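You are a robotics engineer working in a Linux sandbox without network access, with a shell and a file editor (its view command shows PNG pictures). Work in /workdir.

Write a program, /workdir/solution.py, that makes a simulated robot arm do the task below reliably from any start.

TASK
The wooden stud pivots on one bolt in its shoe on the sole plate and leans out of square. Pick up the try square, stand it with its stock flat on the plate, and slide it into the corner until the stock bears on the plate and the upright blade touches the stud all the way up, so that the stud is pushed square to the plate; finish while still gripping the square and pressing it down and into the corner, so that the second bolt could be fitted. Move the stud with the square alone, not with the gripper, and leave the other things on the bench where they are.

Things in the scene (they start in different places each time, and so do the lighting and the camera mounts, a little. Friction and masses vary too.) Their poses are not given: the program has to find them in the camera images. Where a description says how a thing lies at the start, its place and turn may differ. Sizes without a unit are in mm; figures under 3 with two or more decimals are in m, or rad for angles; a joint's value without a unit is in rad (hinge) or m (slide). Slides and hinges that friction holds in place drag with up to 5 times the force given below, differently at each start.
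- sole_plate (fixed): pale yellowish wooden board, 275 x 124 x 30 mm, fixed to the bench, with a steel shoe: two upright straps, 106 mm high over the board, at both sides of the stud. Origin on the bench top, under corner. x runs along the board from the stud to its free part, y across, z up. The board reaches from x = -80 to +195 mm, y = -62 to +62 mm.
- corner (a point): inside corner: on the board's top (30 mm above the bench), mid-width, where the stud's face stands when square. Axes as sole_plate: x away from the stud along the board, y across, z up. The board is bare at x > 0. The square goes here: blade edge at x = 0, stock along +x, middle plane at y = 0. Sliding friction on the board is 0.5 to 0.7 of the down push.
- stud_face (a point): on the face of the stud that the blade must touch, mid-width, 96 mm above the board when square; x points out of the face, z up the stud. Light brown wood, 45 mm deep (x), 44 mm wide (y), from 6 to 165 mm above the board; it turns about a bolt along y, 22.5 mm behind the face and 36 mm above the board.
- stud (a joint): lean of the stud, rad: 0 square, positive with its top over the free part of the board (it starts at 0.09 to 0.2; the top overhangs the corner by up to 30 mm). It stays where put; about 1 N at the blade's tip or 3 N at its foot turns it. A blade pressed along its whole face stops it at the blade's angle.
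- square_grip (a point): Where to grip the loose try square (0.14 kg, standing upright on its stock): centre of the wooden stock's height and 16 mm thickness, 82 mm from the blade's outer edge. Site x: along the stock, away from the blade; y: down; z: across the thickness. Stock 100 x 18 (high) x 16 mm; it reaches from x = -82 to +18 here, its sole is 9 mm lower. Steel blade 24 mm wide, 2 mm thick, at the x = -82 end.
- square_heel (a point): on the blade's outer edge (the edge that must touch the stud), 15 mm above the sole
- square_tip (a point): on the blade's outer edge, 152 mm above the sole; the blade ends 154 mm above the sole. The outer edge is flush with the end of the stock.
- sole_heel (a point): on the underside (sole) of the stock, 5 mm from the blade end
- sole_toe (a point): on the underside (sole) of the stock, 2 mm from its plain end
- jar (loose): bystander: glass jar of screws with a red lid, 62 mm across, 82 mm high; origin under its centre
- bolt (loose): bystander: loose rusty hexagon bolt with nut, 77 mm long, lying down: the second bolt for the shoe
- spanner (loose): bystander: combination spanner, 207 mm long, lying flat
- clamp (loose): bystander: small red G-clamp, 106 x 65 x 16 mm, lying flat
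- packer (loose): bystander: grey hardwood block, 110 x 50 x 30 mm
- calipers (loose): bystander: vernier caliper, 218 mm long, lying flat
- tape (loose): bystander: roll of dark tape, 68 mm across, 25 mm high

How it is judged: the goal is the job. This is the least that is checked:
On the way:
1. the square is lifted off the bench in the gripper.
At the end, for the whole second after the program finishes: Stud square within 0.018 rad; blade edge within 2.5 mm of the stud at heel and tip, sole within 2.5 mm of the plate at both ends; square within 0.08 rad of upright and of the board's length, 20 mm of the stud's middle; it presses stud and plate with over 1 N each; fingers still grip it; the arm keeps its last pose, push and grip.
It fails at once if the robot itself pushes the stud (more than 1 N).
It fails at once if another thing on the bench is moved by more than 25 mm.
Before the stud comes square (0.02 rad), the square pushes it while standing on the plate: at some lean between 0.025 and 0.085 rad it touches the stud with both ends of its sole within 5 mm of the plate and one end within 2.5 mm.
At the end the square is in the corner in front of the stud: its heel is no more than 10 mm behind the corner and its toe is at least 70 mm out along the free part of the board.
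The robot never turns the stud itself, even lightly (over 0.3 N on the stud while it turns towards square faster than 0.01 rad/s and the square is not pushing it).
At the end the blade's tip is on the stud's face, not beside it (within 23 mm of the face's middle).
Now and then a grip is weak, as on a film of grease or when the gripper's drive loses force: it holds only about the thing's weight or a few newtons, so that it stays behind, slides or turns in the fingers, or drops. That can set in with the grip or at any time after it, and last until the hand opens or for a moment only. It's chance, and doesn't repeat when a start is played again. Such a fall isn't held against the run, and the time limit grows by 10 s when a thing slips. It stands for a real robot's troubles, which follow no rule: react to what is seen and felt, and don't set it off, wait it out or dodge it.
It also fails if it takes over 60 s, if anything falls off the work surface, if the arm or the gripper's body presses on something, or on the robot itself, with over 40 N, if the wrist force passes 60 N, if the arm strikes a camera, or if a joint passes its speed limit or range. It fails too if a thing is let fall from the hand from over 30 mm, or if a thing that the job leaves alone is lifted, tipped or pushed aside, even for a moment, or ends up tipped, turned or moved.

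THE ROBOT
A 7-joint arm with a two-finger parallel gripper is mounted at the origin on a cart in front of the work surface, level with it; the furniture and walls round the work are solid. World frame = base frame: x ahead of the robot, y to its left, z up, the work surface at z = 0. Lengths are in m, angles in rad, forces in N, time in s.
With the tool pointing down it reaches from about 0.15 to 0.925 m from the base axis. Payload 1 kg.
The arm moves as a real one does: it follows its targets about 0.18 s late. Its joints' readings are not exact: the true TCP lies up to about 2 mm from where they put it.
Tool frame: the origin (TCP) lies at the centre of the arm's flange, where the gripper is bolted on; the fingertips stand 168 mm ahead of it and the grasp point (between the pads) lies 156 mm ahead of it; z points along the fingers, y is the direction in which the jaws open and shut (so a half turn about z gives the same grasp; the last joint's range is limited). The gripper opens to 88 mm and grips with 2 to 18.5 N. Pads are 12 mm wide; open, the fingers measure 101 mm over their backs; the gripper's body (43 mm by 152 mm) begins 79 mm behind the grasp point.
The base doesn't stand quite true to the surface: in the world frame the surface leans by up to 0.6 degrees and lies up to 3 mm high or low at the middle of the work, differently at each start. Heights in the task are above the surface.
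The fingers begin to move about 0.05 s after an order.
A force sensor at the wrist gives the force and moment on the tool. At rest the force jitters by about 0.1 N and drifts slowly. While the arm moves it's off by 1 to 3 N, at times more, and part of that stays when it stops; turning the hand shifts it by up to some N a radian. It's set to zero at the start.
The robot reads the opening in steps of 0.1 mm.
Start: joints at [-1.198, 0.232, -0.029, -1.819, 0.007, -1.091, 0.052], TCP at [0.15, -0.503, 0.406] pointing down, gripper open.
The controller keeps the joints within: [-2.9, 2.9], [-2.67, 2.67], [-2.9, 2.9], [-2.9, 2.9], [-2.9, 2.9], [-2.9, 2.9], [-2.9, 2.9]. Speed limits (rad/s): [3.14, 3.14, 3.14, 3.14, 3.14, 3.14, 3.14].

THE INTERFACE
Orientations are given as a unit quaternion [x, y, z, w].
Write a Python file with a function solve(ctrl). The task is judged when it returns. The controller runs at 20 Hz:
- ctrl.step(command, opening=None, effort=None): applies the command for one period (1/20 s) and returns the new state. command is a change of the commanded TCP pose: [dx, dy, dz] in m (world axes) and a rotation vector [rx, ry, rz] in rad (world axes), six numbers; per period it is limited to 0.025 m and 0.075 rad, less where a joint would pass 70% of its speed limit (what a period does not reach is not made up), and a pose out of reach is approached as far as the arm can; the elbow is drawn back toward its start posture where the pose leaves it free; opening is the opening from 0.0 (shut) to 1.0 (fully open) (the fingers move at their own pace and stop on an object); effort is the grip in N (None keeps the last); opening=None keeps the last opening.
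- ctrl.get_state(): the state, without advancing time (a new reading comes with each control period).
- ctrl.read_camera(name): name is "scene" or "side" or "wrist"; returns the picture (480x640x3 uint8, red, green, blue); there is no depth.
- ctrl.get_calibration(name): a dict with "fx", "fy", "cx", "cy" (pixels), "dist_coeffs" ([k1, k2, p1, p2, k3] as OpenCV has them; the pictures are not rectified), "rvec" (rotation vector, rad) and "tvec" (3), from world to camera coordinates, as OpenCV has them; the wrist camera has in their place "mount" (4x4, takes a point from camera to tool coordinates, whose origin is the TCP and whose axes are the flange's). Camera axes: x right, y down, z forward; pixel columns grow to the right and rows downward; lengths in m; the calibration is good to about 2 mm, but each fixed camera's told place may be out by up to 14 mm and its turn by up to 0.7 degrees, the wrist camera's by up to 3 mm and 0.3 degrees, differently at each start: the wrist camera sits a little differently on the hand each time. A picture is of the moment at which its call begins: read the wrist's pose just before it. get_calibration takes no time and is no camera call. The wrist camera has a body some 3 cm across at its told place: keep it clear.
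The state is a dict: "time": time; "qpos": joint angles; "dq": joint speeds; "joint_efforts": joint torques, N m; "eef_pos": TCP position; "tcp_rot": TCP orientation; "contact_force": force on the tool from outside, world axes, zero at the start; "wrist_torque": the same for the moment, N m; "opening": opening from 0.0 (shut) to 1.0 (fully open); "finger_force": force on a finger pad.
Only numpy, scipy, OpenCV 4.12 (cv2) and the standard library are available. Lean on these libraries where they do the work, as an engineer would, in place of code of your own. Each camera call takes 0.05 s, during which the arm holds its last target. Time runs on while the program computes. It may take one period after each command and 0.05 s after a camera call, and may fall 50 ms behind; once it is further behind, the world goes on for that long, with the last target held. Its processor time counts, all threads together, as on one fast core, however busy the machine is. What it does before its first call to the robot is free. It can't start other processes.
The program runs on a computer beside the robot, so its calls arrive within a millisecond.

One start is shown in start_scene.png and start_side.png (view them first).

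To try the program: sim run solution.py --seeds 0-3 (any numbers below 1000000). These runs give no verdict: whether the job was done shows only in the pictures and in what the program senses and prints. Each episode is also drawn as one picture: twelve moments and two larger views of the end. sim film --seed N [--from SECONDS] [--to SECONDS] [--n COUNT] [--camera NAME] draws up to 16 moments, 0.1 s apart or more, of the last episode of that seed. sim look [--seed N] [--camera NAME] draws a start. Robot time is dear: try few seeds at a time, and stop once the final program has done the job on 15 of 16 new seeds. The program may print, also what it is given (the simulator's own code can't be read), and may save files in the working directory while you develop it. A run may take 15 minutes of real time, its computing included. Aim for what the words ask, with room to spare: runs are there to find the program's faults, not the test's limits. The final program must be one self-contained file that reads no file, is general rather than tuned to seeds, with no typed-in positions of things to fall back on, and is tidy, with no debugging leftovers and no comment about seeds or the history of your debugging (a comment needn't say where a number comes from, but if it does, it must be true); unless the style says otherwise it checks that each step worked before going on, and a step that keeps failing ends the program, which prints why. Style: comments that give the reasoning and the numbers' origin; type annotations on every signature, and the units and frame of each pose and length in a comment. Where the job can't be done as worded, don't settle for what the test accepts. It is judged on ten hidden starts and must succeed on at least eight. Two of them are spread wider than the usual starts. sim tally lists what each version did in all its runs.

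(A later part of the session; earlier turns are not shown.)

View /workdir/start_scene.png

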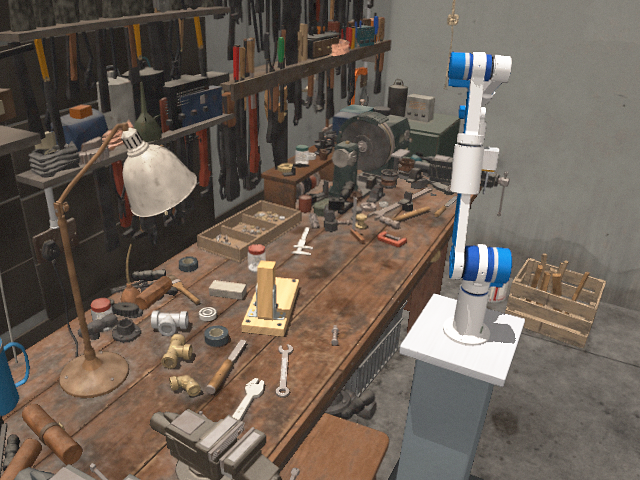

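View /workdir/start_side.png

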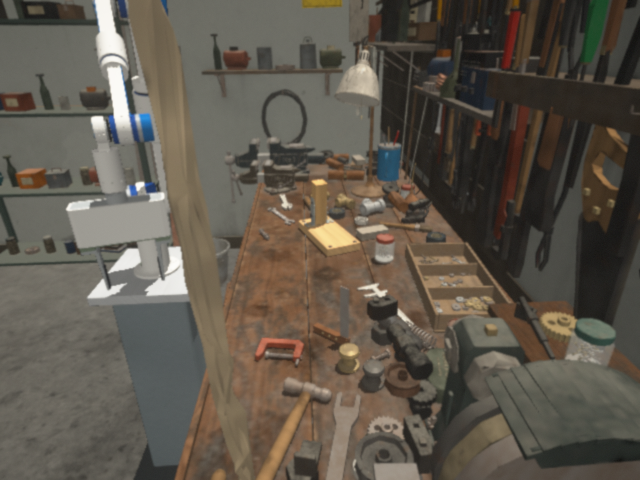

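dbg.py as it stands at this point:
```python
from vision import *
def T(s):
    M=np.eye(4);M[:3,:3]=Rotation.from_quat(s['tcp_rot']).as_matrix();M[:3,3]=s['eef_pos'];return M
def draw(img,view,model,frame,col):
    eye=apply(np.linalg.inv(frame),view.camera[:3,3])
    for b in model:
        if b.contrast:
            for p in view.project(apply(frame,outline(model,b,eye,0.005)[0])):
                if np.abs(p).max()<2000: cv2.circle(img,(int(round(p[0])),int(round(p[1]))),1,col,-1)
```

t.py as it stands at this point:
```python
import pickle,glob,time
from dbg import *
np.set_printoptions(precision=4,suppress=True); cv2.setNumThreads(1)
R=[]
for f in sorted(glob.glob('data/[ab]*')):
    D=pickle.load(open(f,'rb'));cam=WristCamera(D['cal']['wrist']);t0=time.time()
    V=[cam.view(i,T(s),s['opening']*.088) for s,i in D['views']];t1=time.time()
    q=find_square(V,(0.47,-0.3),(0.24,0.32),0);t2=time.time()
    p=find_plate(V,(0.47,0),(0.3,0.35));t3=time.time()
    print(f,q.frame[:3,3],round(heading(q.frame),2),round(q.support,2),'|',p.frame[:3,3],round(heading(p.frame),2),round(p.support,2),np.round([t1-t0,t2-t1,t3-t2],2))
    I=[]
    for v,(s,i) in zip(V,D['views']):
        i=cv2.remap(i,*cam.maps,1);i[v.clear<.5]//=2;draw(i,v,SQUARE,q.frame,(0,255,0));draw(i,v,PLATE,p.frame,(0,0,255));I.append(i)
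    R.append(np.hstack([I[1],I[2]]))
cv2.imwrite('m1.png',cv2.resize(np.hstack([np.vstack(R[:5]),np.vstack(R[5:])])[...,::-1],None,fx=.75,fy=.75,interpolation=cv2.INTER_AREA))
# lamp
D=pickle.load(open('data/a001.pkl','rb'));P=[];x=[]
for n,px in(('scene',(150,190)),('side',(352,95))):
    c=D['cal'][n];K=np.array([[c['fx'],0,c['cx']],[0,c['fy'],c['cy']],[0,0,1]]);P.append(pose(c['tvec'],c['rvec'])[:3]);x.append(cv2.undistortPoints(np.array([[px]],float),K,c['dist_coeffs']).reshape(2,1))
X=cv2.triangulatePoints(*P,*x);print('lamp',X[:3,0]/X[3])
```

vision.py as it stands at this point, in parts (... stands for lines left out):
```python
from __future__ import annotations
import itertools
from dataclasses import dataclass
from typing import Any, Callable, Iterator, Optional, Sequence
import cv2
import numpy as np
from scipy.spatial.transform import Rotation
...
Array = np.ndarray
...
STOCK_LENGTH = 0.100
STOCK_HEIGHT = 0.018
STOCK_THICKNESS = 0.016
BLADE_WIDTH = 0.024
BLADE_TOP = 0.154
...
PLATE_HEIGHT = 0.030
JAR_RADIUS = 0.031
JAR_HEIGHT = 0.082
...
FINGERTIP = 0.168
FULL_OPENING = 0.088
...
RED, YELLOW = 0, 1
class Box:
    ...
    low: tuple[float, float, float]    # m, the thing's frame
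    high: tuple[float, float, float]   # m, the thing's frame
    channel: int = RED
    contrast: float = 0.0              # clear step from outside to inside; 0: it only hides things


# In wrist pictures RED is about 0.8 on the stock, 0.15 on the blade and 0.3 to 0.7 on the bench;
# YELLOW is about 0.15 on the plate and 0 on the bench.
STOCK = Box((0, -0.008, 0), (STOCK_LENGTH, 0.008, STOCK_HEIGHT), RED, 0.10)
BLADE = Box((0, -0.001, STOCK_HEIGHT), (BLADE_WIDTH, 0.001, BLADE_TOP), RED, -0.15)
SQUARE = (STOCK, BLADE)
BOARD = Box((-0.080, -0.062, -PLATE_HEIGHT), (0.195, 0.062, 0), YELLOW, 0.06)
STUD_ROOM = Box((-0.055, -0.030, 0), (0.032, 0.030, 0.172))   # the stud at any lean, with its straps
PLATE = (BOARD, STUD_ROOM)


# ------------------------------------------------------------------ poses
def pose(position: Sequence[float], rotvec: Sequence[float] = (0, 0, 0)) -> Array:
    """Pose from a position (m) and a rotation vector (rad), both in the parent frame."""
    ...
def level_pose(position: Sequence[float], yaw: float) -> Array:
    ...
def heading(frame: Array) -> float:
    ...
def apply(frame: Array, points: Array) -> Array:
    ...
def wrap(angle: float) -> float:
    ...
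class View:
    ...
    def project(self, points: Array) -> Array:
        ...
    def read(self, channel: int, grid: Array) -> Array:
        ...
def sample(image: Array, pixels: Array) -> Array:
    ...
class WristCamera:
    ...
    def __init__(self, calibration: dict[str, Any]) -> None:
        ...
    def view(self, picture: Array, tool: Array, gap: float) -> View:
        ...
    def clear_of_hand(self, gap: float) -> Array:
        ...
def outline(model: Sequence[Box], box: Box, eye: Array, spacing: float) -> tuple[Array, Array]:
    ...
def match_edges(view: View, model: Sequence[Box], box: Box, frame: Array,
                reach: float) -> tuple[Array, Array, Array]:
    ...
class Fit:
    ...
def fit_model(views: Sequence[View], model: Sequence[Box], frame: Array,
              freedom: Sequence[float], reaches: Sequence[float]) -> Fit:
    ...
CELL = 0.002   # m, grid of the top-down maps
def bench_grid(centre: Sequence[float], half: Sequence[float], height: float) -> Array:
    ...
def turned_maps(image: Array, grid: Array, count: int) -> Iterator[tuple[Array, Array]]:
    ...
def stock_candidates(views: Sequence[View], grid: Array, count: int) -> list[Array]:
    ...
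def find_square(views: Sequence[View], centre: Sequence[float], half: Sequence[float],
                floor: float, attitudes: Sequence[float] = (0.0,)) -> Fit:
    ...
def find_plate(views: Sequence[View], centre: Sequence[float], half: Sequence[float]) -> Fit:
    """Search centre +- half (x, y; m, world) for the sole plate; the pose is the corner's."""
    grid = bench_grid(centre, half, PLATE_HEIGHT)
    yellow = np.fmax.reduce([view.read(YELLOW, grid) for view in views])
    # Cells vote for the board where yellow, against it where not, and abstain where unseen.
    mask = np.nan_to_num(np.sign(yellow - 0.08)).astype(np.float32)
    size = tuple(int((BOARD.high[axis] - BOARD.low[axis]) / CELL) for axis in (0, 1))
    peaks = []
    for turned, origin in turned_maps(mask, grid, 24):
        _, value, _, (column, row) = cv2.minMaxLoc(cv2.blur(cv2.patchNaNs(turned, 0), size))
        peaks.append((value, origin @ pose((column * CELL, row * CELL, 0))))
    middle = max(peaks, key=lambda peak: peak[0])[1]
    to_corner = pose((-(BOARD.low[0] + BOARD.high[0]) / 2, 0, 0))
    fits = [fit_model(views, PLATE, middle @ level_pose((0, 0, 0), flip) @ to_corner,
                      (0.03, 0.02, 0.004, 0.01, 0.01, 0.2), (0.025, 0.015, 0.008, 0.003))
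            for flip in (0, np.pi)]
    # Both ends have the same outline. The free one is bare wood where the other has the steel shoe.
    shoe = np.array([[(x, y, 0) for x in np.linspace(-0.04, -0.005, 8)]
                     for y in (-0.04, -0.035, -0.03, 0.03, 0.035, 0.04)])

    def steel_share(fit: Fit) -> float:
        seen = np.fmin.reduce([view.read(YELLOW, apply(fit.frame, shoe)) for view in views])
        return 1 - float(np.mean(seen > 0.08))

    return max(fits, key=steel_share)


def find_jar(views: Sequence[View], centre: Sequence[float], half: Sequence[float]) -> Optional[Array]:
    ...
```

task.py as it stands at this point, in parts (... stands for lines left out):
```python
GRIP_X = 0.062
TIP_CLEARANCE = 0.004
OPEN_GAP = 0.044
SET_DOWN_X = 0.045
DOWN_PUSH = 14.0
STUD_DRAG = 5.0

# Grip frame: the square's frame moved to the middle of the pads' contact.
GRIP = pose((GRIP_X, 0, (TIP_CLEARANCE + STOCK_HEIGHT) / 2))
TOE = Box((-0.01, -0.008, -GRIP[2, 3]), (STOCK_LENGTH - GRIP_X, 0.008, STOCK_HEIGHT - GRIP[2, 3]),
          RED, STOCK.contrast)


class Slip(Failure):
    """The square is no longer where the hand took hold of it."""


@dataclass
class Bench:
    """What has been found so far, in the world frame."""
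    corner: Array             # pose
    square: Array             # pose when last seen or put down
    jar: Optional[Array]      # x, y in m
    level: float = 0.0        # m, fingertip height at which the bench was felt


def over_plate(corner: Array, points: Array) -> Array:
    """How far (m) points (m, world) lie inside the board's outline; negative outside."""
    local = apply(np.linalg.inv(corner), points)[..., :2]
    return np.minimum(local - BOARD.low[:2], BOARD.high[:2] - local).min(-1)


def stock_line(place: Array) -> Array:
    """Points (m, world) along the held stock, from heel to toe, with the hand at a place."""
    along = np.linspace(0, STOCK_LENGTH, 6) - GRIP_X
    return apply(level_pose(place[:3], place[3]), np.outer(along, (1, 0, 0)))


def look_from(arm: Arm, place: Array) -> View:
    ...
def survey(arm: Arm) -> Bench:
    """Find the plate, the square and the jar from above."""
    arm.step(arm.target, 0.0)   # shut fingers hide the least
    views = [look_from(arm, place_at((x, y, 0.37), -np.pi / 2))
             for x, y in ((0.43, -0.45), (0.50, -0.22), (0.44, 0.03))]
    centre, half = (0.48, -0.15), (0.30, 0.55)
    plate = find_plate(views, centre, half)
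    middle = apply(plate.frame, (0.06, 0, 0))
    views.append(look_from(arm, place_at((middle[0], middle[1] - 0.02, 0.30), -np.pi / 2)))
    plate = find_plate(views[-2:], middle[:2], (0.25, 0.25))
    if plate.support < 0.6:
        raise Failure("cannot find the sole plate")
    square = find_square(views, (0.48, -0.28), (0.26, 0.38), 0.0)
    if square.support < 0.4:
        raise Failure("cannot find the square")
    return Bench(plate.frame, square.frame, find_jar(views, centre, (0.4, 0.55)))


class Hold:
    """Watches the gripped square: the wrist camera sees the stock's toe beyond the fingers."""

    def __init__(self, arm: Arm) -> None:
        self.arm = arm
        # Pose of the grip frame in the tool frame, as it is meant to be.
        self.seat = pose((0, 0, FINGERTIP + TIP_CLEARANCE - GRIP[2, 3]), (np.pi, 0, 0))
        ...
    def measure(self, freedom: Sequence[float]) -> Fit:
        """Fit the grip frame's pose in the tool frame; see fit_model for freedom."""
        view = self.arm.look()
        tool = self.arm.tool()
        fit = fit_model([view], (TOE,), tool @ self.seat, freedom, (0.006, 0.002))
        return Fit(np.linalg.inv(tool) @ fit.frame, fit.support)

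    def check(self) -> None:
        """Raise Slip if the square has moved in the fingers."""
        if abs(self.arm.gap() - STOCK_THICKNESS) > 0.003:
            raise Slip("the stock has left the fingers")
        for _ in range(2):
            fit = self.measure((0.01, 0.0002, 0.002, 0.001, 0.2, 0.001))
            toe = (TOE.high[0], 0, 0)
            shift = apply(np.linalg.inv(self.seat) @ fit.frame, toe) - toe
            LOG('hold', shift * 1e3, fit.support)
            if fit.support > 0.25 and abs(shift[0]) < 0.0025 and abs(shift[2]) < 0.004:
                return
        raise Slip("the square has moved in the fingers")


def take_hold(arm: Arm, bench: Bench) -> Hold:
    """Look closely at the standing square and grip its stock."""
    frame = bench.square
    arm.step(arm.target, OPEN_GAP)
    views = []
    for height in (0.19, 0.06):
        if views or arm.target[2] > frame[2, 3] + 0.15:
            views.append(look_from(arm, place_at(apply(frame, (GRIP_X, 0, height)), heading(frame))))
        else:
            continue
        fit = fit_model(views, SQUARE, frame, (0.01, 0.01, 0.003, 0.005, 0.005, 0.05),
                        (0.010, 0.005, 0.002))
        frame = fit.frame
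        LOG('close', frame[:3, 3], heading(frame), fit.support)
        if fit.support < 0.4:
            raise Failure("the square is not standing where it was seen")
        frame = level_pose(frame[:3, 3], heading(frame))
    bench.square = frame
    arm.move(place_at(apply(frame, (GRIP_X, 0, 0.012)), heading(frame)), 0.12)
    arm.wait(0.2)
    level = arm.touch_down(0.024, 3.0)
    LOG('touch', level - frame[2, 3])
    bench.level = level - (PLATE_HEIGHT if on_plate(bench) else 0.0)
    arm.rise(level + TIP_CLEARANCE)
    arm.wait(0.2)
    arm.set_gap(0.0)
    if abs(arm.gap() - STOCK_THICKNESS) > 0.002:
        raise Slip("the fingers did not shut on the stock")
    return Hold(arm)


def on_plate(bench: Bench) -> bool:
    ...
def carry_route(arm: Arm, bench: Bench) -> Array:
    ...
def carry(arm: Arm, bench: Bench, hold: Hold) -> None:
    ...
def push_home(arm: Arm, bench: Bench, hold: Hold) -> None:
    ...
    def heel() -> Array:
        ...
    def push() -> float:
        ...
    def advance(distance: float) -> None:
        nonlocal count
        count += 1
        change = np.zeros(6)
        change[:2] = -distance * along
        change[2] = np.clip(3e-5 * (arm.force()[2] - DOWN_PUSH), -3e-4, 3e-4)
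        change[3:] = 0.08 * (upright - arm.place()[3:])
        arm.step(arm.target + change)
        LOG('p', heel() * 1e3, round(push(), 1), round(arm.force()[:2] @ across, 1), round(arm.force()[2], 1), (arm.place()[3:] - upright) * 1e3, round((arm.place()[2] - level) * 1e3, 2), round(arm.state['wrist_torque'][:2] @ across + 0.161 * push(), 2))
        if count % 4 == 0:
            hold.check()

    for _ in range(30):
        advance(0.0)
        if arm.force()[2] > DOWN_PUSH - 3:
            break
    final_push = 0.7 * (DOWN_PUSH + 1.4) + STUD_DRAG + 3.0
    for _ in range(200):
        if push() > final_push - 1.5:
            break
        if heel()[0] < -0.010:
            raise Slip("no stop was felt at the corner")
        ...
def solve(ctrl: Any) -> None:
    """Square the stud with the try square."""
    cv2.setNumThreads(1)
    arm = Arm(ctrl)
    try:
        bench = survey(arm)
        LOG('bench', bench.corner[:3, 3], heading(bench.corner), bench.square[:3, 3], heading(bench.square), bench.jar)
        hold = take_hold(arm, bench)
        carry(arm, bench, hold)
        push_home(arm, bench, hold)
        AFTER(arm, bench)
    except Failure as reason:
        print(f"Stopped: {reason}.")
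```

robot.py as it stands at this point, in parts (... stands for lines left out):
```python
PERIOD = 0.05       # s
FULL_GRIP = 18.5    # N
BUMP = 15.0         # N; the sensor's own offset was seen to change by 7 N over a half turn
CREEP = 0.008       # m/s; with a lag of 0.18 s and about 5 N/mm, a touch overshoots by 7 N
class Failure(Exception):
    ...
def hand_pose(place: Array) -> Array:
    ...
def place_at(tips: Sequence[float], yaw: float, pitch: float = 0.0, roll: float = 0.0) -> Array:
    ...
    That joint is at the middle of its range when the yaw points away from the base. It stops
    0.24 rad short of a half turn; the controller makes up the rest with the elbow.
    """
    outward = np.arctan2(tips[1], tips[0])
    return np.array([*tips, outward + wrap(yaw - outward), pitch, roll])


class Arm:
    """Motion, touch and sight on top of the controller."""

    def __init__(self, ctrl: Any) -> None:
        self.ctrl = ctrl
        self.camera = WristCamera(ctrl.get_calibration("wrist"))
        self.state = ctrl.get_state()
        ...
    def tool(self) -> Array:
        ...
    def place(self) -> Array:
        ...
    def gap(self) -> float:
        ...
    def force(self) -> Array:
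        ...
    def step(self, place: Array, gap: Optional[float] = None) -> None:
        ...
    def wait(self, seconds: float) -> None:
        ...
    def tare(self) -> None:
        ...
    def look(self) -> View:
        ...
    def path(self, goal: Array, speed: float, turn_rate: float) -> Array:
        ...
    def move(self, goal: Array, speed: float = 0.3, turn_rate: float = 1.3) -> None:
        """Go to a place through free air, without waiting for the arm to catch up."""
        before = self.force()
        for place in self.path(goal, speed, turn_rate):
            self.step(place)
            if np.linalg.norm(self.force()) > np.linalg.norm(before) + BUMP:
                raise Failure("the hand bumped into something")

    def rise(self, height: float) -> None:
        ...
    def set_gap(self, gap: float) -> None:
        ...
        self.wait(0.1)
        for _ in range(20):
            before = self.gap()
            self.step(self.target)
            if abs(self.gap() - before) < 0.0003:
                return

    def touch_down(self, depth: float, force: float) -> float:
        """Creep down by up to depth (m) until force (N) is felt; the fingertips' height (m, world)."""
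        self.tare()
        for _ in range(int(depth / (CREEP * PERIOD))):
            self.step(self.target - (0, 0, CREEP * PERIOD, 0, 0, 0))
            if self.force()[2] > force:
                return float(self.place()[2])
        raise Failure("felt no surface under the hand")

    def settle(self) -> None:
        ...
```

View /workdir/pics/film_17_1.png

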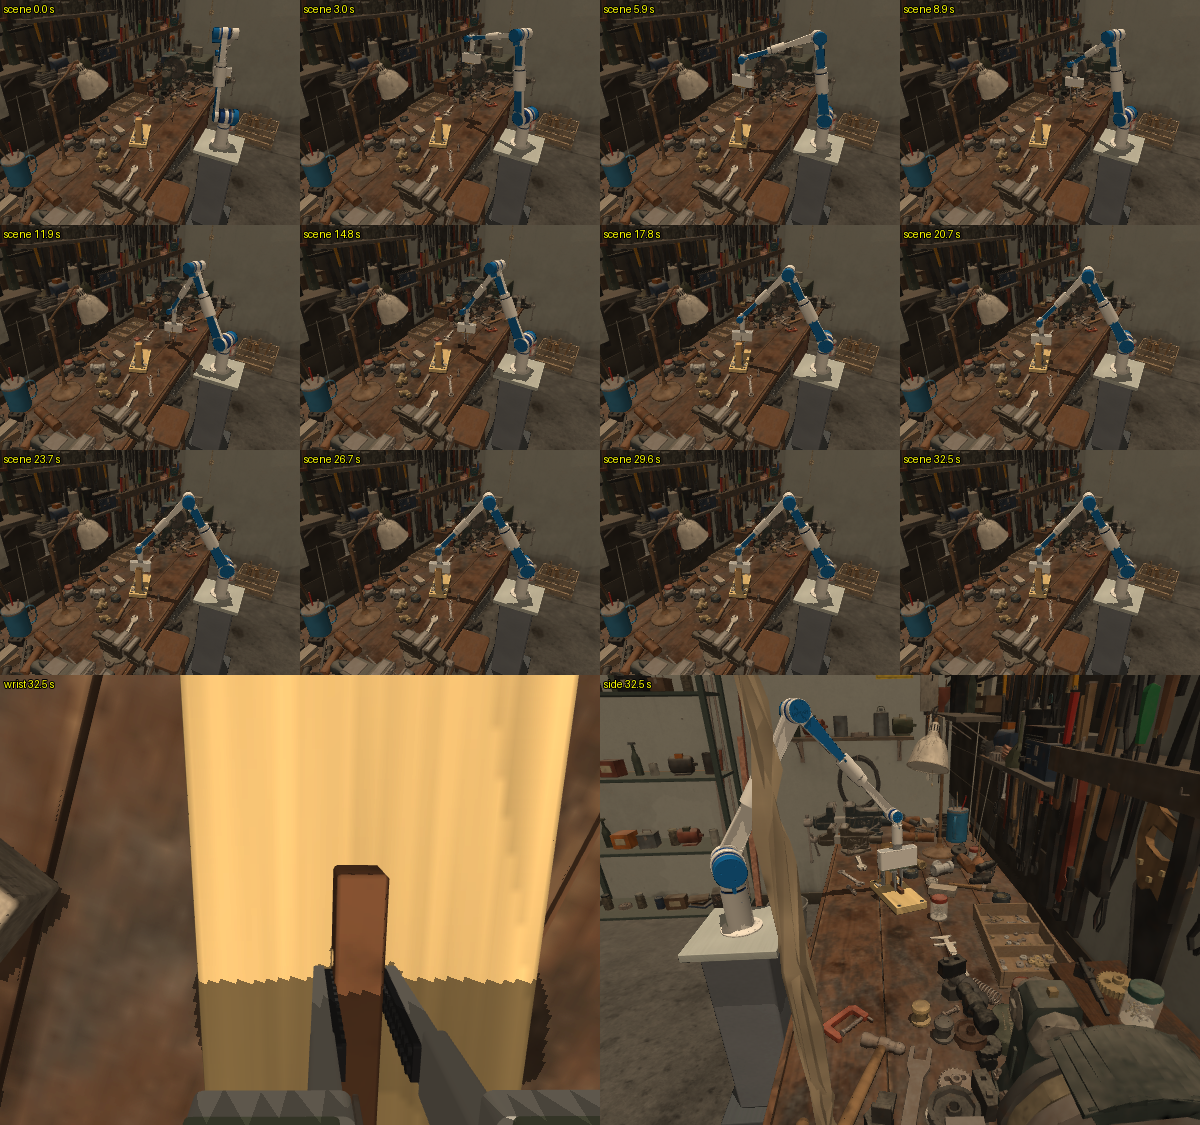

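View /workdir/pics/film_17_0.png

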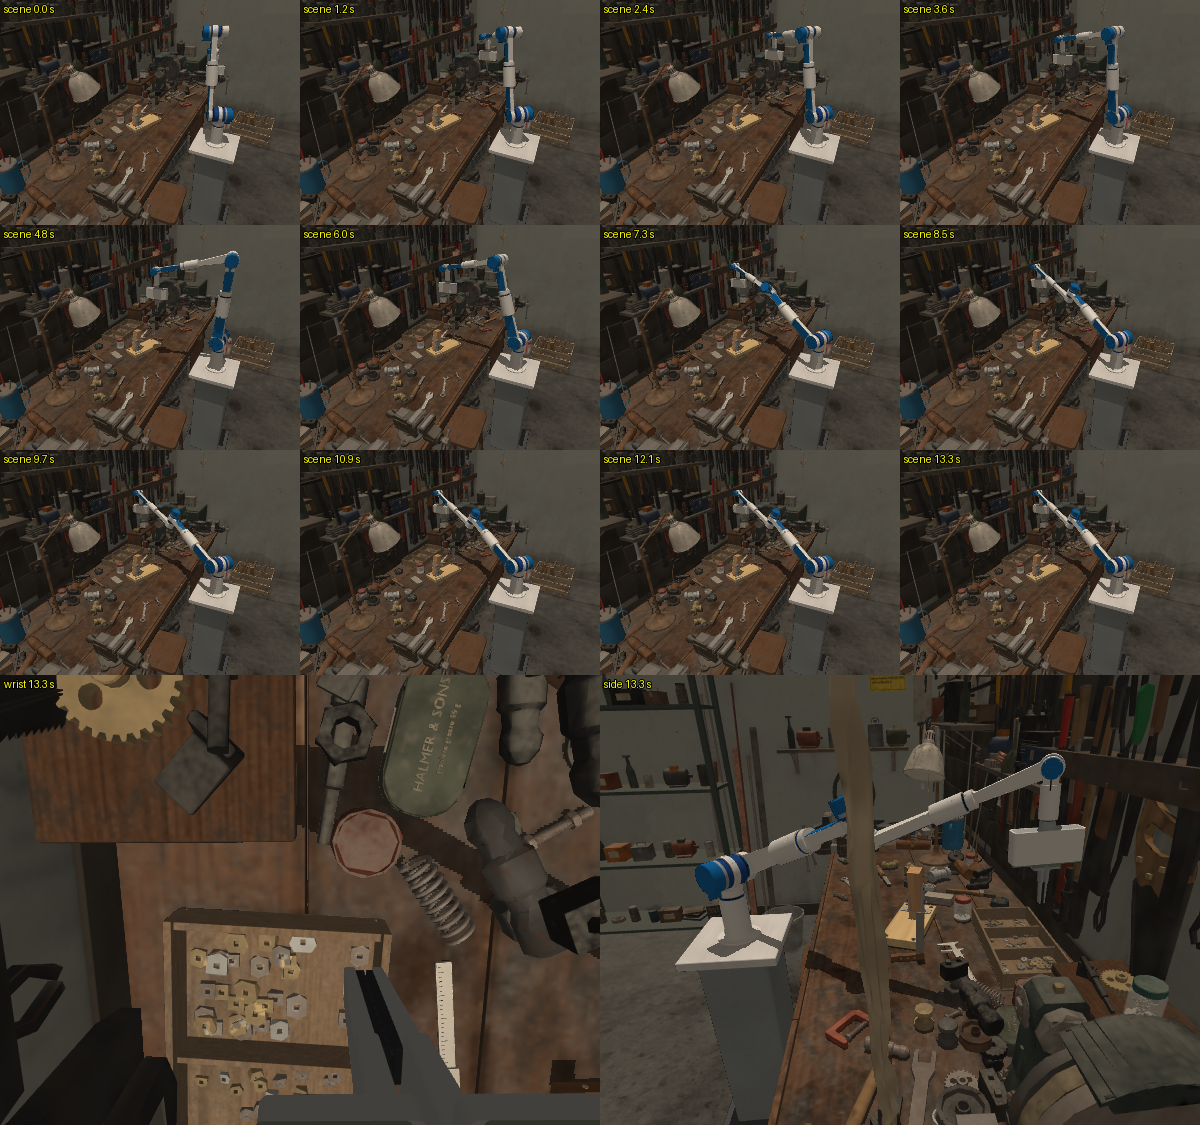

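```bash
cd /workdir; cat > t3.py <<'E'
import pickle,glob
from dbg import *
R=[]
for f in sorted(glob.glob('data/[ab]*')):
    D=pickle.load(open(f,'rb'));cam=WristCamera(D['cal']['wrist'])
    s,i=D['views'][2];v=cam.view(i,T(s),0);y=v.channels[1]
    print(f,np.percentile(y,[1,10,50,80,90,95,99]).round(3),np.percentile(v.channels[0],[10,50,90,99]).round(2))
    R.append(cv2.applyColorMap(np.uint8(np.clip(y*800+100,0,255)),cv2.COLORMAP_TURBO))
cv2.imwrite('m1.png',cv2.resize(np.vstack([np.hstack(R[:5]),np.hstack(R[5:])]),None,fx=.6,fy=.6))
E
python3 t3.py
```

View /workdir/m1.png

```text
data/a000.pkl [-0.031 -0.012  0.001  0.011  0.022  0.086  0.09 ] [0.07 0.48 0.64 0.73]
data/a001.pkl [-0.04  -0.02  -0.005  0.007  0.072  0.077  0.081] [0.04 0.46 0.63 0.71]
data/a002.pkl [-0.071 -0.016  0.004  0.014  0.021  0.034  0.141] [0.13 0.55 0.68 0.75]
data/a003.pkl [-0.042 -0.015 -0.001  0.013  0.034  0.095  0.105] [0.08 0.53 0.7  0.79]
data/b460291.pkl [-0.049 -0.014  0.001  0.022  0.109  0.13   0.144] [0.04 0.44 0.67 0.75]
data/b468738.pkl [-0.037 -0.019 -0.008  0.003  0.017  0.097  0.115] [0.04 0.46 0.67 0.76]
data/b485340.pkl [-0.031 -0.016 -0.002  0.016  0.112  0.139  0.158] [0.03 0.46 0.65 0.73]
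data/b491010.pkl [-0.041 -0.012  0.002  0.019  0.039  0.106  0.159] [0.02 0.58 0.8  0.89]
data/b512383.pkl [-0.033 -0.012  0.01   0.027  0.112  0.149  0.165] [0.   0.52 0.74 0.83]
data/b514642.pkl [-0.041 -0.011 -0.001  0.009  0.02   0.075  0.098] [0.03 0.44 0.64 0.72]
```

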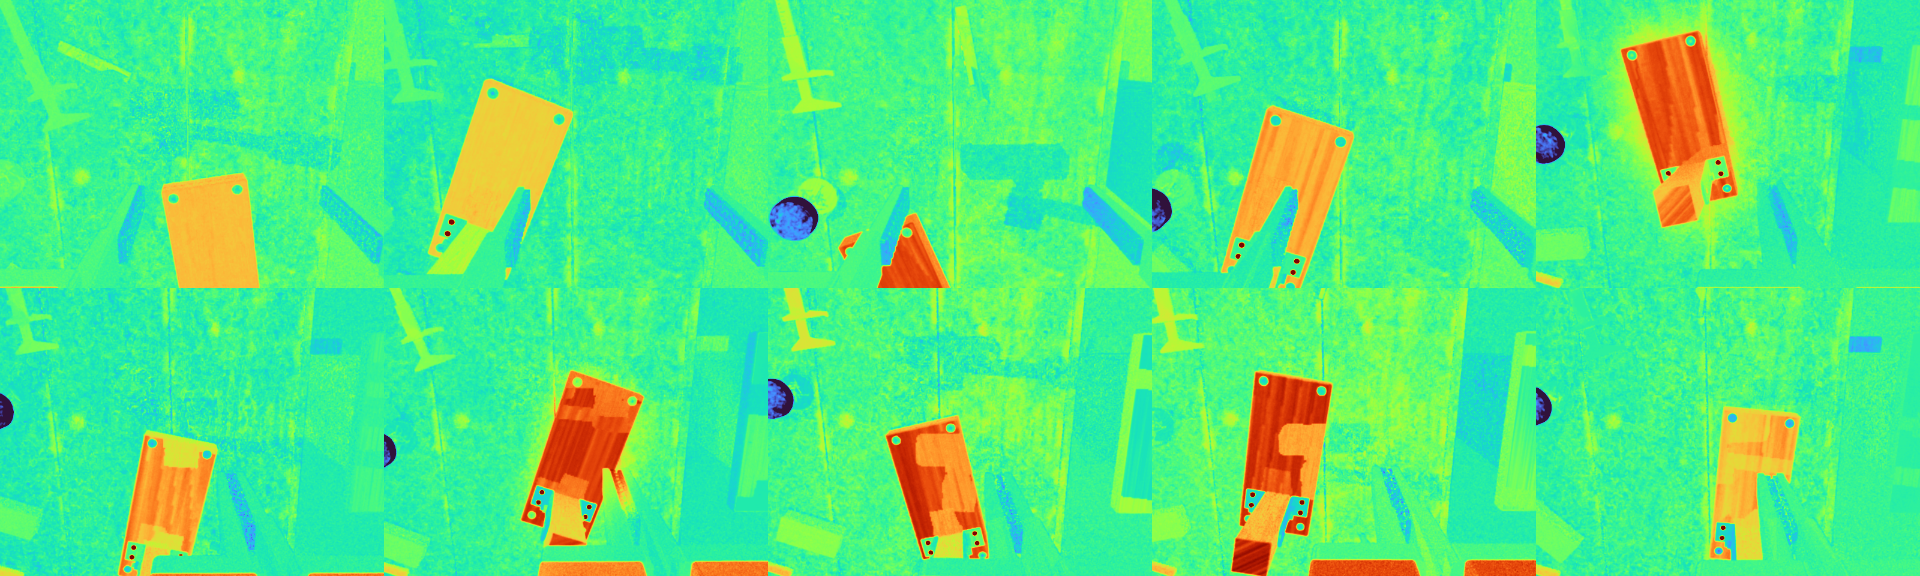

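```bash
cd /workdir; python3 - <<'E'
s=open('vision.py').read()
s=s.replace("YELLOW is about 0.15 on the plate and 0 on the bench","YELLOW is 0.06 to 0.16 on the plate, depending on the light, and about 0 on the bench").replace("YELLOW, 0.06)","YELLOW, 0.04)")
s=s.replace("    mask = np.nan_to_num(np.sign(yellow - 0.08))","    threshold = np.nanpercentile(yellow, 40) + 0.04   # the bench fills most of the map\n    mask = np.nan_to_num(np.sign(yellow - threshold))").replace("seen > 0.08","seen > threshold")
s=s.replace("    middle = max(peaks, key=lambda peak: peak[0])[1]\n","    votes, middle = max(peaks, key=lambda peak: peak[0])\n    if votes < 0.2:\n        return Fit(middle, 0.0)\n")
open('vision.py','w').write(s)
E
python3 t.py
cat > task.py <<'E'


# ------------------------------------------------------------------ the job
# The stud may resist with 5 N at the blade's tip, 0.14 m above the pads: 0.7 N m that would lift
# the heel. The pads cannot be trusted with that, so the down push has to hold it by its lever to
# the toe. At the suggested grip (x = 82 mm) that lever is 18 mm and needs over 25 N; at 62 mm it
# needs 14 N, and the gripper's body still clears the blade by 16 mm.
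GRIP_X = 0.062          # m, square frame
DOWN_PUSH = 14.0        # N
# Beats the worst board friction (0.7 of push and weight) and the worst stud by 3 N.
CORNER_PUSH = 0.7 * (DOWN_PUSH + 1.4) + 5.0 + 3.0   # N
TIP_CLEARANCE = 0.004   # m from the sole up to the fingertips, so that only the stock bears
OPEN_GAP = 0.044        # m: 14 mm each side of the stock, yet narrow among the neighbours
SET_DOWN_X = 0.045      # m, corner frame: the heel lands 15 mm clear of the largest overhang
HOVER = 0.19            # m of the fingertips above the sole: over the blade and the stud
ATTEMPTS = 4

# Grip frame: the square's frame moved to the middle of the pads' contact.
GRIP_Z = (TIP_CLEARANCE + STOCK_HEIGHT) / 2   # m, square frame
TOE = Box((-0.01, -0.008, -GRIP_Z), (STOCK_LENGTH - GRIP_X, 0.008, STOCK_HEIGHT - GRIP_Z),
          RED, STOCK.contrast)


class Setback(Failure):
    """A failure that letting go, looking again and a fresh grip may cure."""


@dataclass
class Bench:
    """What has been found so far, in the world frame."""
    corner: Array          # pose
    square: Array          # pose when last seen or put down
    jar: Optional[Array]   # x, y in m
    level: float = 0.0     # m, fingertip height at which the bench is felt

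    def inside_plate(self, points: Array) -> Array:
        """How far (m) points (m, world) lie inside the board's outline; negative outside."""
        local = apply(np.linalg.inv(self.corner), points)[..., :2]
        return np.minimum(local - BOARD.low[:2], BOARD.high[:2] - local).min(-1)

    def step_height(self, point: Array) -> float:
        """Height (m) above the bench of the surface under a point (m, world)."""
        return PLATE_HEIGHT if self.inside_plate(point) > 0 else 0.0

    def is_lined_up(self) -> bool:
        """Whether the square stands on the plate so that it only has to slide along."""
        local = np.linalg.inv(self.corner) @ self.square
        return bool(-0.01 < local[0, 3] < 0.1 and abs(local[1, 3]) < 0.010
                    and abs(heading(local)) < 0.04)


def grip_place(square: Array, height: float) -> Array:
    """Place (see hand_pose) with the fingertips a height (m) above the sole of a square (world).

    The camera goes on the toe's side; on the other it would strike the blade.
    """
    return place_at(apply(square, (GRIP_X, 0, height)), heading(square))


def stock_line(place: Array) -> Array:
    """Points (m, world) along the held stock, from heel to toe, with the hand at a place."""
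    along = np.linspace(0, STOCK_LENGTH, 6) - GRIP_X
    return apply(level_pose(place[:3], place[3]), np.outer(along, (1, 0, 0)))


def survey(arm: Arm) -> Bench:
    """Find the plate, the square and the jar from above."""
    def look_down(x: float, y: float, height: float) -> View:
        """Picture with the fingertips at x, y, height (m, world), facing along the bench."""
        return arm.look_from(place_at((x, y, height), -np.pi / 2))

    # Three overlapping pictures cover the open part of the bench, centre +- half (m, world).
    centre, half = (0.48, -0.12), (0.28, 0.55)
    arm.step(arm.target, 0.0)   # shut fingers hide the least
    views = [look_down(x, y, 0.37) for x, y in ((0.43, -0.45), (0.50, -0.22), (0.44, 0.03))]
    plate = find_plate(views, centre, half)
    if plate.support < 0.2:
        raise Failure("cannot find the sole plate")
    # Once more from nearer, with the whole board in view and clear of the fingers.
    middle = apply(plate.frame, (BOARD_MIDDLE, 0, 0))
    views.append(look_down(middle[0] - 0.02, middle[1] + 0.02, 0.32))
    plate = find_plate(views[-2:], middle[:2], (0.25, 0.25))
    if plate.support < 0.6:
        raise Failure("the sole plate's outline does not match")

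    square = find_square(views, centre, half, 0.0)
    for x, y in ((0.55, -0.10), (0.38, -0.20), (0.55, -0.38), (0.38, -0.50)):
        if square.support > 0.5:
            break
        views.append(look_down(x, y, 0.30))
        square = find_square(views[-2:], centre, half, 0.0)
    if square.support <= 0.5:
        raise Failure("cannot find the square")
    return Bench(level_pose(plate.frame[:3, 3], heading(plate.frame)),
                 level_pose(square.frame[:3, 3], heading(square.frame)),
                 find_jar(views, centre, (0.40, 0.55)))


class Hold:
    """Watches the gripped square: the wrist camera sees the stock's toe beyond the fingers."""

    # Between shut pads the stock can only slide along, slide up or down, and pitch (see fit_model).
    PLAY = (0.01, 0.0002, 0.002, 0.001, 0.2, 0.001)

    def __init__(self, arm: Arm) -> None:
        self.arm = arm
        self.periods = 0
        # Pose of the grip frame in the tool frame: first as meant, then as the camera sees it.
        self.seat = pose((0, 0, FINGERTIP + TIP_CLEARANCE - GRIP_Z), (np.pi, 0, 0))
        self.feel()
        view = arm.look()
        for freedom in ((0.006, 0.004, 0.004, 0.001, 0.01, 0.02), self.PLAY, self.PLAY):
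            self.seat = self.measure(view, freedom).frame

    def measure(self, view: View, freedom: Sequence[float]) -> Fit:
        """Fit the grip frame's pose in the tool frame; see fit_model for freedom."""
        tool = view.camera @ np.linalg.inv(self.arm.camera.mount)
        fit = fit_model([view], (TOE,), tool @ self.seat, freedom, (0.006, 0.002))
        return Fit(np.linalg.inv(tool) @ fit.frame, fit.support)

    def feel(self) -> None:
        """Raise Setback unless the pads squeeze something as thick as the stock."""
        if abs(self.arm.gap() - STOCK_THICKNESS) > 0.0015:
            raise Setback("the stock is not between the pads")
        if self.arm.state["finger_force"] < FULL_GRIP / 2:
            raise Setback("the grip has lost its force")

    def check(self) -> None:
        """Raise Setback if the square has moved in the fingers, by two pictures running."""
        self.feel()
        toe = (TOE.high[0], 0, 0)
        for _ in range(2):
            fit = self.measure(self.arm.look(), self.PLAY)
            shift = apply(np.linalg.inv(self.seat) @ fit.frame, toe) - toe
            LOG('hold', shift * 1e3, fit.support)
            # A firm grip's readings scatter by under 1 mm.
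            if fit.support > 0.2 and abs(shift[0]) < 0.002 and abs(shift[2]) < 0.003:
                return
        raise Setback("the square has moved in the fingers")

    def step(self, place: Array) -> None:
        """Command a place for one period; feel the grip each time and look at it every fourth."""
        self.arm.step(place)
        self.periods += 1
        if self.periods % 4:
            self.feel()
        else:
            self.check()


def take_hold(arm: Arm, bench: Bench) -> Hold:
    """Look closely at the standing square and grip its stock."""
    arm.step(arm.target, OPEN_GAP)
    views = []
    for height in (HOVER, 0.06):
        views.append(arm.look_from(grip_place(bench.square, height)))
        fit = fit_model(views, SQUARE, bench.square, (0.01, 0.01, 0.003, 0.005, 0.005, 0.05),
                        (0.010, 0.005, 0.002))
        LOG('close', fit.frame[:3, 3], heading(fit.frame), fit.support)
        if fit.support < 0.4:
            raise Setback("the square is not standing where it was seen")
        bench.square = level_pose(fit.frame[:3, 3], heading(fit.frame))
    # Camera and joints together may be 6 mm out in height, too much for an 18 mm stock: the
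    # open fingertips feel for the surface on both sides of it.
    arm.move(grip_place(bench.square, 0.011), 0.12)
    arm.wait(0.2)
    surface = arm.touch_down(0.022)
    LOG('touch', surface - bench.square[2, 3])
    bench.level = surface - bench.step_height(arm.target[:3])
    arm.rise(surface + TIP_CLEARANCE)
    arm.wait(0.2)
    arm.set_gap(0.0)
    return Hold(arm)


def carry_route(start: Array, bench: Bench) -> Array:
    """Places, one per period, that take the held square from a place to just above the plate.

    The route stays as low as it can, so that a square that swings or slides in the fingers lands
    at once on its heel instead of tumbling.
    """
    # The hand finishes turning 35 mm further out, where its body cannot sweep into the stud.
    lined_up, goal = (grip_place(bench.corner @ pose((x, 0, 0)), 0)
                      for x in (SET_DOWN_X + 0.035, SET_DOWN_X))
    start = np.r_[start[:2], goal[2], start[3:]]
    route = np.vstack([path(start, lined_up, 0.16, 1.2), path(lined_up, goal, 0.12, 1.2)])
    lines = np.array([stock_line(place) for place in route])
    # Sole heights above the bench, m. The highest flat thing round the square is the 16 mm clamp.
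    sole = np.where(bench.inside_plate(lines).max(1) > -0.030, PLATE_HEIGHT + 0.010, 0.022)
    if bench.jar is not None:
        near = np.linalg.norm(lines[..., :2] - bench.jar, axis=2).min(1) < JAR_RADIUS + 0.030
        sole[near] = JAR_HEIGHT + 0.012
    index = np.arange(len(route))
    sole = (sole - 0.004 * np.abs(index - index[:, None])).max(1)   # ramps of 4 mm a period
    route[:, 2] = bench.level + TIP_CLEARANCE + sole
    return route


def carry(arm: Arm, bench: Bench, hold: Hold) -> None:
    """Lift the square and bring it over the plate; if it slips, bring it down on level ground."""
    route = carry_route(arm.target, bench)
    done = 0
    try:
        # A short lift first: a grip that cannot carry the square shows before it can fall.
        arm.rise(arm.target[2] + 0.008)
        arm.wait(0.2)
        hold.check()
        for place in path(arm.target, route[0], 0.1, 1.2):
            hold.step(place)
        for done, place in enumerate(route):
            hold.step(place)
        arm.settle()
        hold.check()
    except Setback:
        if arm.gap() > STOCK_THICKNESS / 2:
            # It must not be left astride the board's edge. The heel is the end that drops: go on
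            # if that is over the board already, back if not.
            onward = bench.inside_plate(stock_line(arm.place())[0]) > 0.010
            for place in route[done:] if onward else route[:done][::-1]:
                inside = bench.inside_plate(stock_line(arm.target))
                if inside.min() > 0.012 or inside.max() < -0.020:
                    break
                arm.step(place)
            lower(arm, bench.level + bench.step_height(arm.target[:3]) + TIP_CLEARANCE)
        raise


def lower(arm: Arm, height: float) -> None:
    """Lower the fingertips to a height (m, world), or until what they hold bears firmly."""
    before = arm.force()[2]
    while arm.target[2] > height and arm.force()[2] < before + 8.0:
        arm.step(arm.target - (0, 0, 0.025 * PERIOD, 0, 0, 0))
    arm.wait(0.25)


def push_home(arm: Arm, bench: Bench, hold: Hold) -> None:
    """Press the square on the plate and slide it along until the stud stops it."""
    along = bench.corner[:2, 0]
    attitude = grip_place(bench.corner, 0)[3:]
    surface = arm.touch_down(0.022)

    def heel() -> float:
        """The heel's x in the corner frame, m."""
        return float(apply(np.linalg.inv(bench.corner), arm.place()[:3])[0]) - GRIP_X

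    def push() -> float:
        """The hand's push towards the stud, N."""
        return float(arm.force()[:2] @ along)

    def advance(distance: float) -> None:
        """Move the target a distance (m) towards the stud for one period, pressing down."""
        change = np.zeros(6)
        change[:2] = -distance * along
        # The arm gives 3 to 9 N/mm downward and lags 3.6 periods: 0.03 mm/N stays well damped.
        change[2] = np.clip(3e-5 * (arm.force()[2] - DOWN_PUSH), -3e-4, 3e-4)
        # The wrist yields to the load; taking that out keeps the hand from tilting the blade.
        change[3:] = 0.08 * (attitude - arm.place()[3:])
        hold.step(arm.target + change)
        LOG('p', apply(np.linalg.inv(bench.corner), arm.place()[:3]) * 1e3 - (62, 0, 0), round(push(), 1), round(arm.force()[2], 1), (arm.place()[3:] - attitude) * 1e3, round((arm.place()[2] - surface) * 1e3, 2))
        # The board's slope explains 0.5 mm at most; more, and the fingertips are about to bear.
        if arm.place()[2] < surface - 0.0022:
            raise Setback("the fingers have slid down the stock")
        if heel() < -0.009:
            raise Setback("no stop was felt at the corner")

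    def advance_until(reached: Callable[[], bool], speed: float, seconds: float, what: str) -> None:
        """Advance at a speed (m/s) until a condition holds, for no more than some seconds."""
        for _ in range(round(seconds / PERIOD)):
            if reached():
                return
            advance(speed * PERIOD)
        raise Setback(f"{what} did not build up")

    advance_until(lambda: arm.force()[2] > DOWN_PUSH - 3.0, 0.0, 2.5, "the down push")
    advance_until(lambda: push() > CORNER_PUSH - 2.5, 0.018, 9.0, "the push on the stud")
    trail = []
    for _ in range(16):   # the arm gives about 1 N/mm along the board
        advance(np.clip(1e-4 * (CORNER_PUSH - push()), -4e-4, 4e-4))
        trail.append(heel())

    # Only a blade that lies along the whole face can stand still under this push, and a square
    # stud stops it at x = 0; 6 mm allows for the camera's and the joints' errors.
    if np.ptp(trail[-8:]) > 0.0005 or abs(heel()) > 0.006:
        raise Setback(f"the square is not at rest in the corner (heel at {heel() * 1000:.1f} mm)")
    if push() < CORNER_PUSH - 4.0 or arm.force()[2] < DOWN_PUSH - 4.0:
        raise Setback("the push does not hold")
    hold.check()
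    print(f"Done: heel {heel() * 1000:.1f} mm from the corner, pressing {push():.1f} N into it "
          f"and {arm.force()[2]:.1f} N down.")


def let_go(arm: Arm, bench: Bench) -> None:
    """Unload the arm, open the hand and withdraw it straight up."""
    arm.wait(0.1)
    arm.move(np.r_[arm.place()[:3], arm.target[3], 0, 0], 0.1)
    arm.wait(0.25)
    arm.set_gap(OPEN_GAP)
    arm.rise(bench.level + PLATE_HEIGHT + HOVER + 0.03)


def find_again(arm: Arm, bench: Bench) -> None:
    """Search the bench and the plate below the raised hand for the square."""
    start, views = arm.target, []
    sideways = np.array([-np.sin(start[3]), np.cos(start[3]), 0, 0, 0, 0])
    for offset in (0.0, 0.06, -0.06):
        views.append(arm.look_from(start + offset * sideways))
        for floor in (bench.step_height(start[:3]), PLATE_HEIGHT - bench.step_height(start[:3])):
            fit = find_square(views, start[:2], (0.16, 0.16), bench.corner[2, 3] - PLATE_HEIGHT + floor)
            LOG('again', floor, fit.frame[:3, 3], heading(fit.frame), fit.support)
            if fit.support > 0.55 and bench.step_height(apply(fit.frame, (GRIP_X, 0, 0))) == floor:
                bench.square = level_pose(fit.frame[:3, 3], heading(fit.frame))
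                return
    raise Failure("the square is no longer standing near the hand; it may have fallen over")


def solve(ctrl: Any) -> None:
    """Square the stud with the try square, and end pressing it into the corner."""
    cv2.setNumThreads(1)
    arm = Arm(ctrl)
    try:
        bench = survey(arm)
        LOG('bench', bench.corner[:3, 3], heading(bench.corner), bench.square[:3, 3], heading(bench.square), bench.jar)
        for _ in range(ATTEMPTS):
            try:
                hold = take_hold(arm, bench)
                if not bench.is_lined_up():
                    carry(arm, bench, hold)
                push_home(arm, bench, hold)
                AFTER(arm, bench)
                return
            except Setback as reason:
                print(f"At {arm.state['time']:.1f} s {reason}; letting go.")
                let_go(arm, bench)
                find_again(arm, bench)
        raise Failure(f"{ATTEMPTS} attempts failed")
    except Failure as reason:
        print(f"Stopped: {reason}.")
E
python3 - <<'E'
s=open('robot.py').read()
a=s.index("    def path(");b=s.index("    def move(")
s=s[:a]+s[b:]
s=s.replace("class Arm:",'''def path(start: Array, goal: Array, speed: float, turn_rate: float) -> Array:
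    """Places (see hand_pose), one per period, from start to goal; peak speeds in m/s and rad/s."""
    change = goal - start
    seconds = max(np.linalg.norm(change[:3]) / speed, np.linalg.norm(change[3:]) / turn_rate)
    cruise = max(2, int(np.ceil(seconds / PERIOD)))
    pace = np.convolve(np.ones(cruise), np.ones(min(cruise, 6)))   # trapezoid, ramps up to 0.3 s
    return start + np.cumsum(pace / pace.sum())[:, None] * change


class Arm:''').replace("self.path(goal, speed, turn_rate)","path(self.target, goal, speed, turn_rate)")
s=s.replace("depth: float, force: float","depth: float").replace("until force (N) is felt; the fingertips' height (m, world)","until something bears; the fingertips' height (m, world)").replace("> force:","> TOUCH:")
s=s.replace("CREEP = ","TOUCH = 3.0         # N, well above the sensor's drift during a slow, short move\nCREEP = ")
s+='''
    def look_from(self, place: Array) -> View:
        """Take a wrist picture at rest at a place (see hand_pose)."""
        self.move(place)
        self.settle()
        return self.look()
'''
open('robot.py','w').write(s)
s=open('vision.py').read()
s=s.replace("pose((-(BOARD.low[0] + BOARD.high[0]) / 2, 0, 0))","pose((-BOARD_MIDDLE, 0, 0))").replace("STUD_ROOM = ","BOARD_MIDDLE = (BOARD.low[0] + BOARD.high[0]) / 2   # m, corner frame\nSTUD_ROOM = ")
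open('vision.py','w').write(s)
E
cat > tail.py <<'E'

import pickle
np.set_printoptions(precision=3,suppress=True,linewidth=200)
_solve=solve; _c=None; _L=[]; MEASURE=True; WEAK=None
def LOG(tag,*a):
    t=_c.get_state()['time']; _L.append((t,tag,a))
    if tag not in('p','hold'): print(round(t,2),tag,*[round(x,3) if isinstance(x,float) else x for x in a])
def AFTER(arm,bench):
    P=[a for t,g,a in _L if g=='p']; H=[a for t,g,a in _L if g=='hold']
    print('t',arm.state['time'],'end',P[-1],'\n push by heel',[(round(a[0][0]),a[1]) for a in P[8:-20:7]])
    print('hold max',np.abs([h[0] for h in H]).max(0),'min support',min(h[1] for h in H),'last',H[-1][0])
    if not MEASURE: return
    arm.wait(1.0); print('after 1 s',arm.force())
    let_go(arm,bench); arm.step(arm.target,0.0); V=[]
    for y in(-.13,.13):
        V.append(arm.look_from(place_at(apply(bench.corner,(0.03,y,.23)),heading(bench.corner))))
    p=fit_model(V,PLATE,bench.corner,(.01,.01,.01,.02,.02,.02),(.008,.004,.002))
    STUD=Box((-.0225,-.022,.075),(.0225,.022,.129),YELLOW,.03)
    q=fit_model(V,SQUARE,p.frame,(.01,.01,.0005,.001,.1,.05),(.012,.006,.003,.002)); r=np.linalg.inv(p.frame)@q.frame
    print('released square in corner frame',r[:3,3]*1e3,Rotation.from_matrix(r[:3,:3]).as_rotvec(),round(q.support,2))
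    ims=[]
    for y,roll in((-.17,.55),):
        pass
    _D['V']=V;_D['p']=p.frame;_D['q']=q.frame
class Proxy:
    def __init__(s,c): s.c=c; s.on=None; s.done=False
    def __getattr__(s,n): return getattr(s.c,n)
    def read_camera(s,n):
        st=s.c.get_state(); im=s.c.read_camera(n); _D['ims'].append((st,im)); return im
    def step(s,cmd,opening=None,effort=None):
        st=s.c.get_state()
        if WEAK and not s.done:
            if s.on is None and WEAK(st,_L): s.on=st['time']; print('INJECT',s.on)
            if s.on is not None:
                if opening: s.done=True
                else: effort=2.0
        st=s.c.step(cmd,opening,effort); return s.mask(st)
    def get_state(s): return s.mask(s.c.get_state())
    def mask(s,st):
        if s.on is not None and not s.done: st=dict(st,finger_force=18.4)
        return st
_D={}
def solve(ctrl):
    global _c; _c=ctrl; _L.clear(); _D.clear(); _D['ims']=[]; _D['cal']=ctrl.get_calibration('wrist')
    _solve(Proxy(ctrl))
    _D.pop('V',None); _D['L']=list(_L); n='data/r%d.pkl'%(abs(ctrl.get_calibration('scene')['tvec'][0])*1e6); pickle.dump(_D,open(n,'wb')); print(n)
E
cat vision.py robot.py task.py tail.py > dev.py; sim run dev.py --seeds 0,2,3,5 || sim run dev.py --seeds 0-3
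```

```text
data/a000.pkl [ 0.5499 -0.1621 -0.0016] -0.42 0.92 | [0.4199 0.181  0.0267] -1.42 0.99 [0.04 0.26 0.09]
data/a001.pkl [ 0.6006 -0.2088 -0.0035] -3.11 0.84 | [0.6001 0.0419 0.0316] -1.95 0.84 [0.04 0.19 0.06]
data/a002.pkl [ 0.4441 -0.1533 -0.0013] -1.37 0.58 | [0.5429 0.1602 0.03  ] 1.96 0.0 [0.03 0.74 0.06]
data/a003.pkl [ 0.4737 -0.4887 -0.0053] 1.42 0.86 | [0.5732 0.0804 0.0269] -1.89 0.86 [0.03 0.25 0.08]
data/b460291.pkl [ 0.4919 -0.2145 -0.0035] -1.47 0.81 | [0.4967 0.0243 0.0278] -1.35 0.87 [0.02 0.3  0.1 ]
data/b468738.pkl [ 0.5554 -0.3978 -0.0013] 1.07 0.91 | [0.4962 0.2041 0.0273] -1.78 0.99 [0.03 0.29 0.11]
data/b485340.pkl [ 0.5009 -0.3411 -0.0021] 1.29 0.96 | [0.4505 0.1024 0.0287] -1.9 0.99 [0.03 0.28 0.1 ]
data/b491010.pkl [ 0.4299 -0.3018  0.0017] -0.43 0.91 | [0.4548 0.1783 0.0272] -1.34 1.0 [0.03 0.29 0.09]
data/b512383.pkl [ 0.4759 -0.2096 -0.0049] -1.9 0.85 | [0.549  0.1019 0.0256] -1.74 0.99 [0.03 0.34 0.11]
data/b514642.pkl [ 0.4815 -0.1809 -0.0016] -1.73 0.82 | [0.4017 0.1583 0.0331] -1.67 0.96 [0.03 0.28 0.1 ]
lamp [0.6865 0.4567 0.4807]
seed 0: ran (54.49 s, 0.64 s of it while the program computed)
  peaks (forces smoothed over 0.04 s; joint_speed as a share of its limit): {'wrist_N': 25.68, 'joint_speed': 0.28}
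  printed:
    6.54 bench [0.608 0.056 0.031] -1.953 [ 0.598 -0.208  0.004] -3.108 [0.768 0.032]
    8.44 close [ 0.603 -0.21  -0.001] -3.112 0.949
    9.54 close [ 0.603 -0.209 -0.001] -3.113 0.958
    11.99 touch 0.002
    At 17.7 s the fingers have slid down the stock; letting go.
    20.49 again 0.03 [0.59  0.016 0.028] -1.947 0.991
    21.19 close [0.59  0.016 0.027] -1.949 0.996
    22.29 close [0.589 0.016 0.029] -1.948 0.965
    24.59 touch 0.003
    At 30.4 s the square is not at rest in the corner (heel at 16.2 mm); letting go.
    33.54 again 0.03 [0.605 0.04  0.029] -1.947 0.969
    34.24 close [0.605 0.04  0.028] -1.947 0.975
    35.34 close [0.604 0.04  0.03 ] -1.947 0.932
    37.64 touch 0.003
    At 39.2 s the fingers have slid down the stock; letting go.
    42.04 again 0.03 [0.603 0.041 0.028] -1.946 0.975
    42.74 close [0.603 0.041 0.028] -1.946 0.974
    43.84 close [0.602 0.041 0.03 ] -1.946 0.943
    46.14 touch 0.003
    At 50.1 s the square is not at rest in the corner (heel at 16.4 mm); letting go.
    53.19 again 0.03 [0.604 0.041 0.028] -1.947 0.971
    Stopped: 4 attempts failed.
    data/r450956.pkl
seed 2: ran (33.85 s, 0.6 s of it while the program computed)
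  peaks (forces smoothed over 0.04 s; joint_speed as a share of its limit): {'wrist_N': 26.86, 'joint_speed': 0.54}
  printed:
    6.45 bench [0.574 0.079 0.027] -1.895 [ 0.472 -0.488 -0.005] 1.407 [ 0.712 -0.01 ]
    9.45 close [ 0.477 -0.495 -0.007] 1.412 0.895
    10.55 close [ 0.477 -0.496 -0.009] 1.412 0.893
    12.6 touch 0.005
    Done: heel -2.3 mm from the corner, pressing 18.7 N into it and 14.4 N down.
    t 26.2 end (array([-2.24 ,  4.133,  6.916]), 18.6, np.float64(14.5), array([-3.798, -2.833, -2.277]), np.float64(0.23)) 
     push by heel [(45, 3.1), (41, 4.2), (35, 4.8), (29, 4.9), (22, 4.9), (16, 6.3), (12, 6.2), (5, 6.4), (-1, 5.4), (-2, 11.3)]
    hold max [0.28  0.247 1.12 ] min support 0.5510371358771073 last [ 0.121 -0.01  -0.501]
    after 1 s [ -7.165 -17.353  14.412]
    released square in corner frame [-1.236  0.905  0.04 ] [-0.001 -0.007  0.006] 0.76
    data/r467158.pkl
seed 3: ran (31.84 s, 0.59 s of it while the program computed)
  peaks (forces smoothed over 0.04 s; joint_speed as a share of its limit): {'wrist_N': 25.8, 'joint_speed': 0.43}
  printed:
    6.49 bench [0.422 0.18  0.026] -1.421 [ 0.549 -0.162 -0.001] -0.431 [ 0.736 -0.026]
    8.59 close [ 0.549 -0.165 -0.004] -0.428 0.979
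    9.69 close [ 0.549 -0.165 -0.005] -0.43 0.953
    12.04 touch 0.003
    Done: heel -1.1 mm from the corner, pressing 18.5 N into it and 15.9 N down.
    t 24.2917 end (array([-1.129,  2.105,  4.429]), 18.5, np.float64(15.9), array([-3.56 , -2.916, -1.129]), np.float64(-0.04)) 
     push by heel [(45, 3.2), (39, 3.5), (33, 3.7), (27, 4.1), (21, 4.9), (16, 6.5), (11, 6.7), (4, 6.3), (-1, 12.0)]
    hold max [0.261 0.115 1.819] min support 0.7750866629860618 last [ 0.221  0.008 -1.168]
    after 1 s [  2.511 -18.691  13.93 ]
    released square in corner frame [-1.086  2.565  0.001] [-0.001 -0.004 -0.   ] 0.83
    data/r481598.pkl
seed 5: ran (31.11 s, 0.66 s of it while the program computed)
  peaks (forces smoothed over 0.04 s; joint_speed as a share of its limit): {'wrist_N': 24.84, 'joint_speed': 0.24}
  printed:
    6.46 bench [0.55  0.101 0.025] -1.739 [ 0.476 -0.209 -0.006] -1.897 [ 0.748 -0.024]
    8.41 close [ 0.477 -0.209 -0.008] -1.902 0.947
    9.51 close [ 0.477 -0.208 -0.008] -1.903 0.94
    11.51 touch 0.005
    Done: heel -0.6 mm from the corner, pressing 18.2 N into it and 15.6 N down.
    t 23.4583 end (array([-0.642,  4.219,  8.709]), 18.2, np.float64(15.6), array([-3.925, -3.619, -2.18 ]), np.float64(0.28)) 
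     push by heel [(46, 2.1), (41, 2.9), (35, 3.2), (29, 3.5), (23, 3.5), (16, 3.6), (11, 5.5), (6, 5.9), (0, 5.9), (0, 12.2)]
    hold max [0.358 0.197 1.419] min support 0.683380517092618 last [ 0.018  0.1   -0.881]
    after 1 s [ -3.353 -19.616  15.14 ]
    released square in corner frame [-1.77   5.015 -0.142] [-0.002 -0.01  -0.01 ] 0.68
    data/r512383.pkl
seed 0 drawn, picture: /workdir/pics/film_21_0.png
seed 2 drawn, picture: /workdir/pics/film_21_2.png
seed 3 drawn, picture: /workdir/pics/film_21_3.png
seed 5 drawn, picture: /workdir/pics/film_21_5.png
4 run
```

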